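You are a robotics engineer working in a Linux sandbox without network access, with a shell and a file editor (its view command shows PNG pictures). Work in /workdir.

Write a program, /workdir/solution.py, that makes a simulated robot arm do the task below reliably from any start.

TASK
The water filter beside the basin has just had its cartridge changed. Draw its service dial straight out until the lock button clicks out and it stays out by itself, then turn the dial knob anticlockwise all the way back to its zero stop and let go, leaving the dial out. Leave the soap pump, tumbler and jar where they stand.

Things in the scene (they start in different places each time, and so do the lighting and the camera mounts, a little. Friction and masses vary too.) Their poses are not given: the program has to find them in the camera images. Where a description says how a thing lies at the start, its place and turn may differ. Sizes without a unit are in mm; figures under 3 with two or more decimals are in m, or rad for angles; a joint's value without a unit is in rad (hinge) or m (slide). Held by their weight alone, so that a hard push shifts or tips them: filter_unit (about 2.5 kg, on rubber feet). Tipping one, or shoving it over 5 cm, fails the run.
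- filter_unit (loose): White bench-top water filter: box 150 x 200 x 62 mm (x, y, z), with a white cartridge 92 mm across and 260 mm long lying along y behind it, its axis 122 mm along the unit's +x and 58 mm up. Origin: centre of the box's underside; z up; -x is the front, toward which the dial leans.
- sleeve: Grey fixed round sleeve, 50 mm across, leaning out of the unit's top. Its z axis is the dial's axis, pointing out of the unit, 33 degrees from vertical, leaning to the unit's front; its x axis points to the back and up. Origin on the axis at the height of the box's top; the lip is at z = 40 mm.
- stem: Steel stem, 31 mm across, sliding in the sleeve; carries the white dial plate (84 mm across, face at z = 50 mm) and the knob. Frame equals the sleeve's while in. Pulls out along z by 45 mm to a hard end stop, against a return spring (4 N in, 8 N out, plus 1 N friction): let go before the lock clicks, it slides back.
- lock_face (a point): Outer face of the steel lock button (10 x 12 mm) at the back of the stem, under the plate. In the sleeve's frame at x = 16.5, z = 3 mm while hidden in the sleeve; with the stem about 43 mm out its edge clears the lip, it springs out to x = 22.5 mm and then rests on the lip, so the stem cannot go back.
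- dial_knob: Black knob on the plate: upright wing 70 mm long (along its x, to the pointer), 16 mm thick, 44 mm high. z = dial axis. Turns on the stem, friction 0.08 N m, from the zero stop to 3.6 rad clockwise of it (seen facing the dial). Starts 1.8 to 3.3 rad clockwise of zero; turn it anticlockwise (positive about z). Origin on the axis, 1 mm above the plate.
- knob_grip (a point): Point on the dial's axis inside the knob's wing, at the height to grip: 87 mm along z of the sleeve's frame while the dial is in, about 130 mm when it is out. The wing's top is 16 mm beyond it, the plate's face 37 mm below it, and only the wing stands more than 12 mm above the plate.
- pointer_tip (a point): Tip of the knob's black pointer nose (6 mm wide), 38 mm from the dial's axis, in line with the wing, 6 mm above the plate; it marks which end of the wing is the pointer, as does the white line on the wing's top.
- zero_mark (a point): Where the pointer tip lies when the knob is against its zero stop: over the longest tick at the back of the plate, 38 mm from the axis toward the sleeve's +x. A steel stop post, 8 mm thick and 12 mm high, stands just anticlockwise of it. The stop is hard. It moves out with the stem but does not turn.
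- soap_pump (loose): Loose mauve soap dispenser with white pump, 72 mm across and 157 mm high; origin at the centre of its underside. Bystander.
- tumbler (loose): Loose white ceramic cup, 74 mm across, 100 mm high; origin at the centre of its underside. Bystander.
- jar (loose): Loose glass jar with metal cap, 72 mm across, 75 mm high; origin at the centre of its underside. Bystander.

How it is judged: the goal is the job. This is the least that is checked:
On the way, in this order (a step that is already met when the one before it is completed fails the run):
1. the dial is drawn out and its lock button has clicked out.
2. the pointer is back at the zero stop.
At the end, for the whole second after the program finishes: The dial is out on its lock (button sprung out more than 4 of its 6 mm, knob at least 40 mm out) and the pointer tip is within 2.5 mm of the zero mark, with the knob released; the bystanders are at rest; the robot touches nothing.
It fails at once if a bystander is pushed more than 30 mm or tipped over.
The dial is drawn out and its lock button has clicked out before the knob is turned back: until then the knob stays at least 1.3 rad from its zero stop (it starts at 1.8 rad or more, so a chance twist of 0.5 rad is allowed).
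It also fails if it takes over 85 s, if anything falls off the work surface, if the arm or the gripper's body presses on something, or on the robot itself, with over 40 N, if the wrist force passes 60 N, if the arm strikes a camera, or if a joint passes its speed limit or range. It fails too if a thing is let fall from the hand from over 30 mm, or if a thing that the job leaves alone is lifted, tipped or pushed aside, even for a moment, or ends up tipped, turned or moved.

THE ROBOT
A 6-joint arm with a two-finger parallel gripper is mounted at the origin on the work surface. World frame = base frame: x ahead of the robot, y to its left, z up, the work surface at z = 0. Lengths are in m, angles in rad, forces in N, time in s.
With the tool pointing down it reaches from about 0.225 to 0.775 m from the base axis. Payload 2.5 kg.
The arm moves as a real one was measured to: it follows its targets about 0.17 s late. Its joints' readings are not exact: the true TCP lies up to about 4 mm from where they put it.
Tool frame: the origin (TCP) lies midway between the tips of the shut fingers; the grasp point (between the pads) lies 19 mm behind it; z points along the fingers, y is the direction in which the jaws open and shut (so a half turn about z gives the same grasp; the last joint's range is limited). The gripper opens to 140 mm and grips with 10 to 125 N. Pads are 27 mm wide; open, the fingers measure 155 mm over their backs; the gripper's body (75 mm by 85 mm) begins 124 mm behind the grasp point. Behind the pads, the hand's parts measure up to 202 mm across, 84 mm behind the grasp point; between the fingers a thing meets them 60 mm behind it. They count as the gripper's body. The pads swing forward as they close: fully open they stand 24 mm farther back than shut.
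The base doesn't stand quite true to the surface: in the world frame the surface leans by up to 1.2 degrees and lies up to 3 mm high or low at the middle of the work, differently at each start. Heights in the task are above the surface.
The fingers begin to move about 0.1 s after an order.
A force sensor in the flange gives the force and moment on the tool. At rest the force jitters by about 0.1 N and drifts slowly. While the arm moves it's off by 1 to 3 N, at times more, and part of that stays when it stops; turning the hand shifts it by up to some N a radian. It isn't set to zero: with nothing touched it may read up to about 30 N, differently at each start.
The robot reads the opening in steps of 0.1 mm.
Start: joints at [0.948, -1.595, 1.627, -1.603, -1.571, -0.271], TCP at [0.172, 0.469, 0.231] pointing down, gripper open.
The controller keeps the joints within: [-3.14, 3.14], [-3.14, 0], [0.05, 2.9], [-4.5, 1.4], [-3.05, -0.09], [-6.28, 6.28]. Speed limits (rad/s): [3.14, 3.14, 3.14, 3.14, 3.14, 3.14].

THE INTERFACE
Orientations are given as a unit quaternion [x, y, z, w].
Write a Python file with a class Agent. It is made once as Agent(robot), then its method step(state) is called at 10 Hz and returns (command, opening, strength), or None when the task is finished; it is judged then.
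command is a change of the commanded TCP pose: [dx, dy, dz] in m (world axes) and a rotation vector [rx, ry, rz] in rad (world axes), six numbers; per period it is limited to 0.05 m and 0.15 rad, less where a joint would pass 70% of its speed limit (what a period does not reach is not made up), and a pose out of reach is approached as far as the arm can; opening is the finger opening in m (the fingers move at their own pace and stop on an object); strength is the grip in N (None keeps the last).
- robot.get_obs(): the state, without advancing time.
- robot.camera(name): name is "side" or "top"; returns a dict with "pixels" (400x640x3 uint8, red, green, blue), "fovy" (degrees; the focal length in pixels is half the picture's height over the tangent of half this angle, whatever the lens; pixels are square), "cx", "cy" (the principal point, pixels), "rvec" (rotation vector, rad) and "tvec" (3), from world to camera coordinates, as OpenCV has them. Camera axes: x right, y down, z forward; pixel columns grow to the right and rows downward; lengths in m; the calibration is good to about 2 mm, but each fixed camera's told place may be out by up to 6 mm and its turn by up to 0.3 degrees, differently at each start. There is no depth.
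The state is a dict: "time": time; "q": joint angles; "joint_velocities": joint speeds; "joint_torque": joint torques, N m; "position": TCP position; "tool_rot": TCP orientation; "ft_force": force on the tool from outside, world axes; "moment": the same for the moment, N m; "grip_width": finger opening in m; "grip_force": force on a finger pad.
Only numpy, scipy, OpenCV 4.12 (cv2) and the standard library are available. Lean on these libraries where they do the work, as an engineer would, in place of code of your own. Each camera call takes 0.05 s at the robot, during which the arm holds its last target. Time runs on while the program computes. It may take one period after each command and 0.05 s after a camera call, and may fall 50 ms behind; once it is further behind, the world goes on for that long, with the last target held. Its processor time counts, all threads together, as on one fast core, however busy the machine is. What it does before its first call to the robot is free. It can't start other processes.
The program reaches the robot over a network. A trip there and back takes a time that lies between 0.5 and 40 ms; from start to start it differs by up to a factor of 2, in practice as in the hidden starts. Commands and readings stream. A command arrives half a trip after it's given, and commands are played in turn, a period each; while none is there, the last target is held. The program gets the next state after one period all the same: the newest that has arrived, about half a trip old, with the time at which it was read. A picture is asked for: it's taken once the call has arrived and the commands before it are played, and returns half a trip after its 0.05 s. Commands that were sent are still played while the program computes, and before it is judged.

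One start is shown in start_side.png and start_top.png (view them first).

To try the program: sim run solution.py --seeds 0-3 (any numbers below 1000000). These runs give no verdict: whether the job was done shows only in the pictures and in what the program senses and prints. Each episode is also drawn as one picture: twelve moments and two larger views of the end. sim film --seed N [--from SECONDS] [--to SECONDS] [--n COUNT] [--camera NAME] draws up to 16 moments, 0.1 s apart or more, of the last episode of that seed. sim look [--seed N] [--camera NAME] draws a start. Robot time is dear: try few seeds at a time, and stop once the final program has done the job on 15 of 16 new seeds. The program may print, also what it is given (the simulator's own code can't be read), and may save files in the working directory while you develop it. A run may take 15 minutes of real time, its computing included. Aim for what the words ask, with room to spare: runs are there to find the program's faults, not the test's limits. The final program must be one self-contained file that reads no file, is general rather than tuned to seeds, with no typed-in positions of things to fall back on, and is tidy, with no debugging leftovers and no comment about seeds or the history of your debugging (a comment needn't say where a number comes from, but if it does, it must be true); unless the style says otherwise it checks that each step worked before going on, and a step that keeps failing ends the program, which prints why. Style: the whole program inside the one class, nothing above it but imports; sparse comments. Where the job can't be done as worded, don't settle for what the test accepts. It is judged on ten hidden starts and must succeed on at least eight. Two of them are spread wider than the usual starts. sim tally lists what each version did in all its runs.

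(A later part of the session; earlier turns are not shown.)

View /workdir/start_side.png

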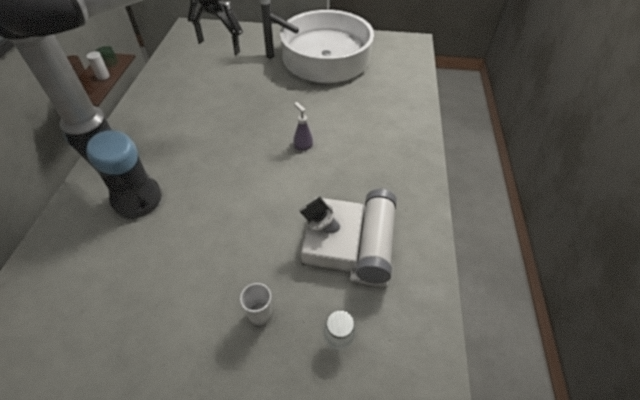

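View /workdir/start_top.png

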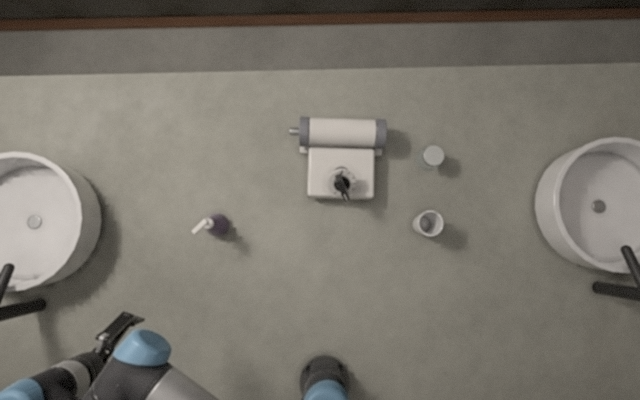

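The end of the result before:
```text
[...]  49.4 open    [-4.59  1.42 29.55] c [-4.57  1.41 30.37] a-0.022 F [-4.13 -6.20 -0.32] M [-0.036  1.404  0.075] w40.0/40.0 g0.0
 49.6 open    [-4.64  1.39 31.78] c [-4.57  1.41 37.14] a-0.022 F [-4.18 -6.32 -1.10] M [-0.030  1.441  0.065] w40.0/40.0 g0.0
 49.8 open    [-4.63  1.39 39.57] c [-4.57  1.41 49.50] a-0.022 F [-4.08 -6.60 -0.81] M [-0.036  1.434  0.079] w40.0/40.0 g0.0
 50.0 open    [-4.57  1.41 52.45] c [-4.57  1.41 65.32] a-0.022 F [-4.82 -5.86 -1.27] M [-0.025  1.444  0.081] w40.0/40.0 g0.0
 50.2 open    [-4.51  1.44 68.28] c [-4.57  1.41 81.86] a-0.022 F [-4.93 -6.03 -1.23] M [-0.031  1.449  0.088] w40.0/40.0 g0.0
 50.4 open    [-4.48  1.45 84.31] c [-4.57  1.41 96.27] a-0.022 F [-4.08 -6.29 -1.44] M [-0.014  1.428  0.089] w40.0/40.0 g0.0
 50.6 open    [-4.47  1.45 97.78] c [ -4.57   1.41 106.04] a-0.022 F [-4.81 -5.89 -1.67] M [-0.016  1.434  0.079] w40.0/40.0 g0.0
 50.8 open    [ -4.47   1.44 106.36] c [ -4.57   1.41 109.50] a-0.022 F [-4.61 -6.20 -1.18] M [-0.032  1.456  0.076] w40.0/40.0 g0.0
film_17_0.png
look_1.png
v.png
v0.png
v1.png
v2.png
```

View /workdir/pics/film_17_0.png

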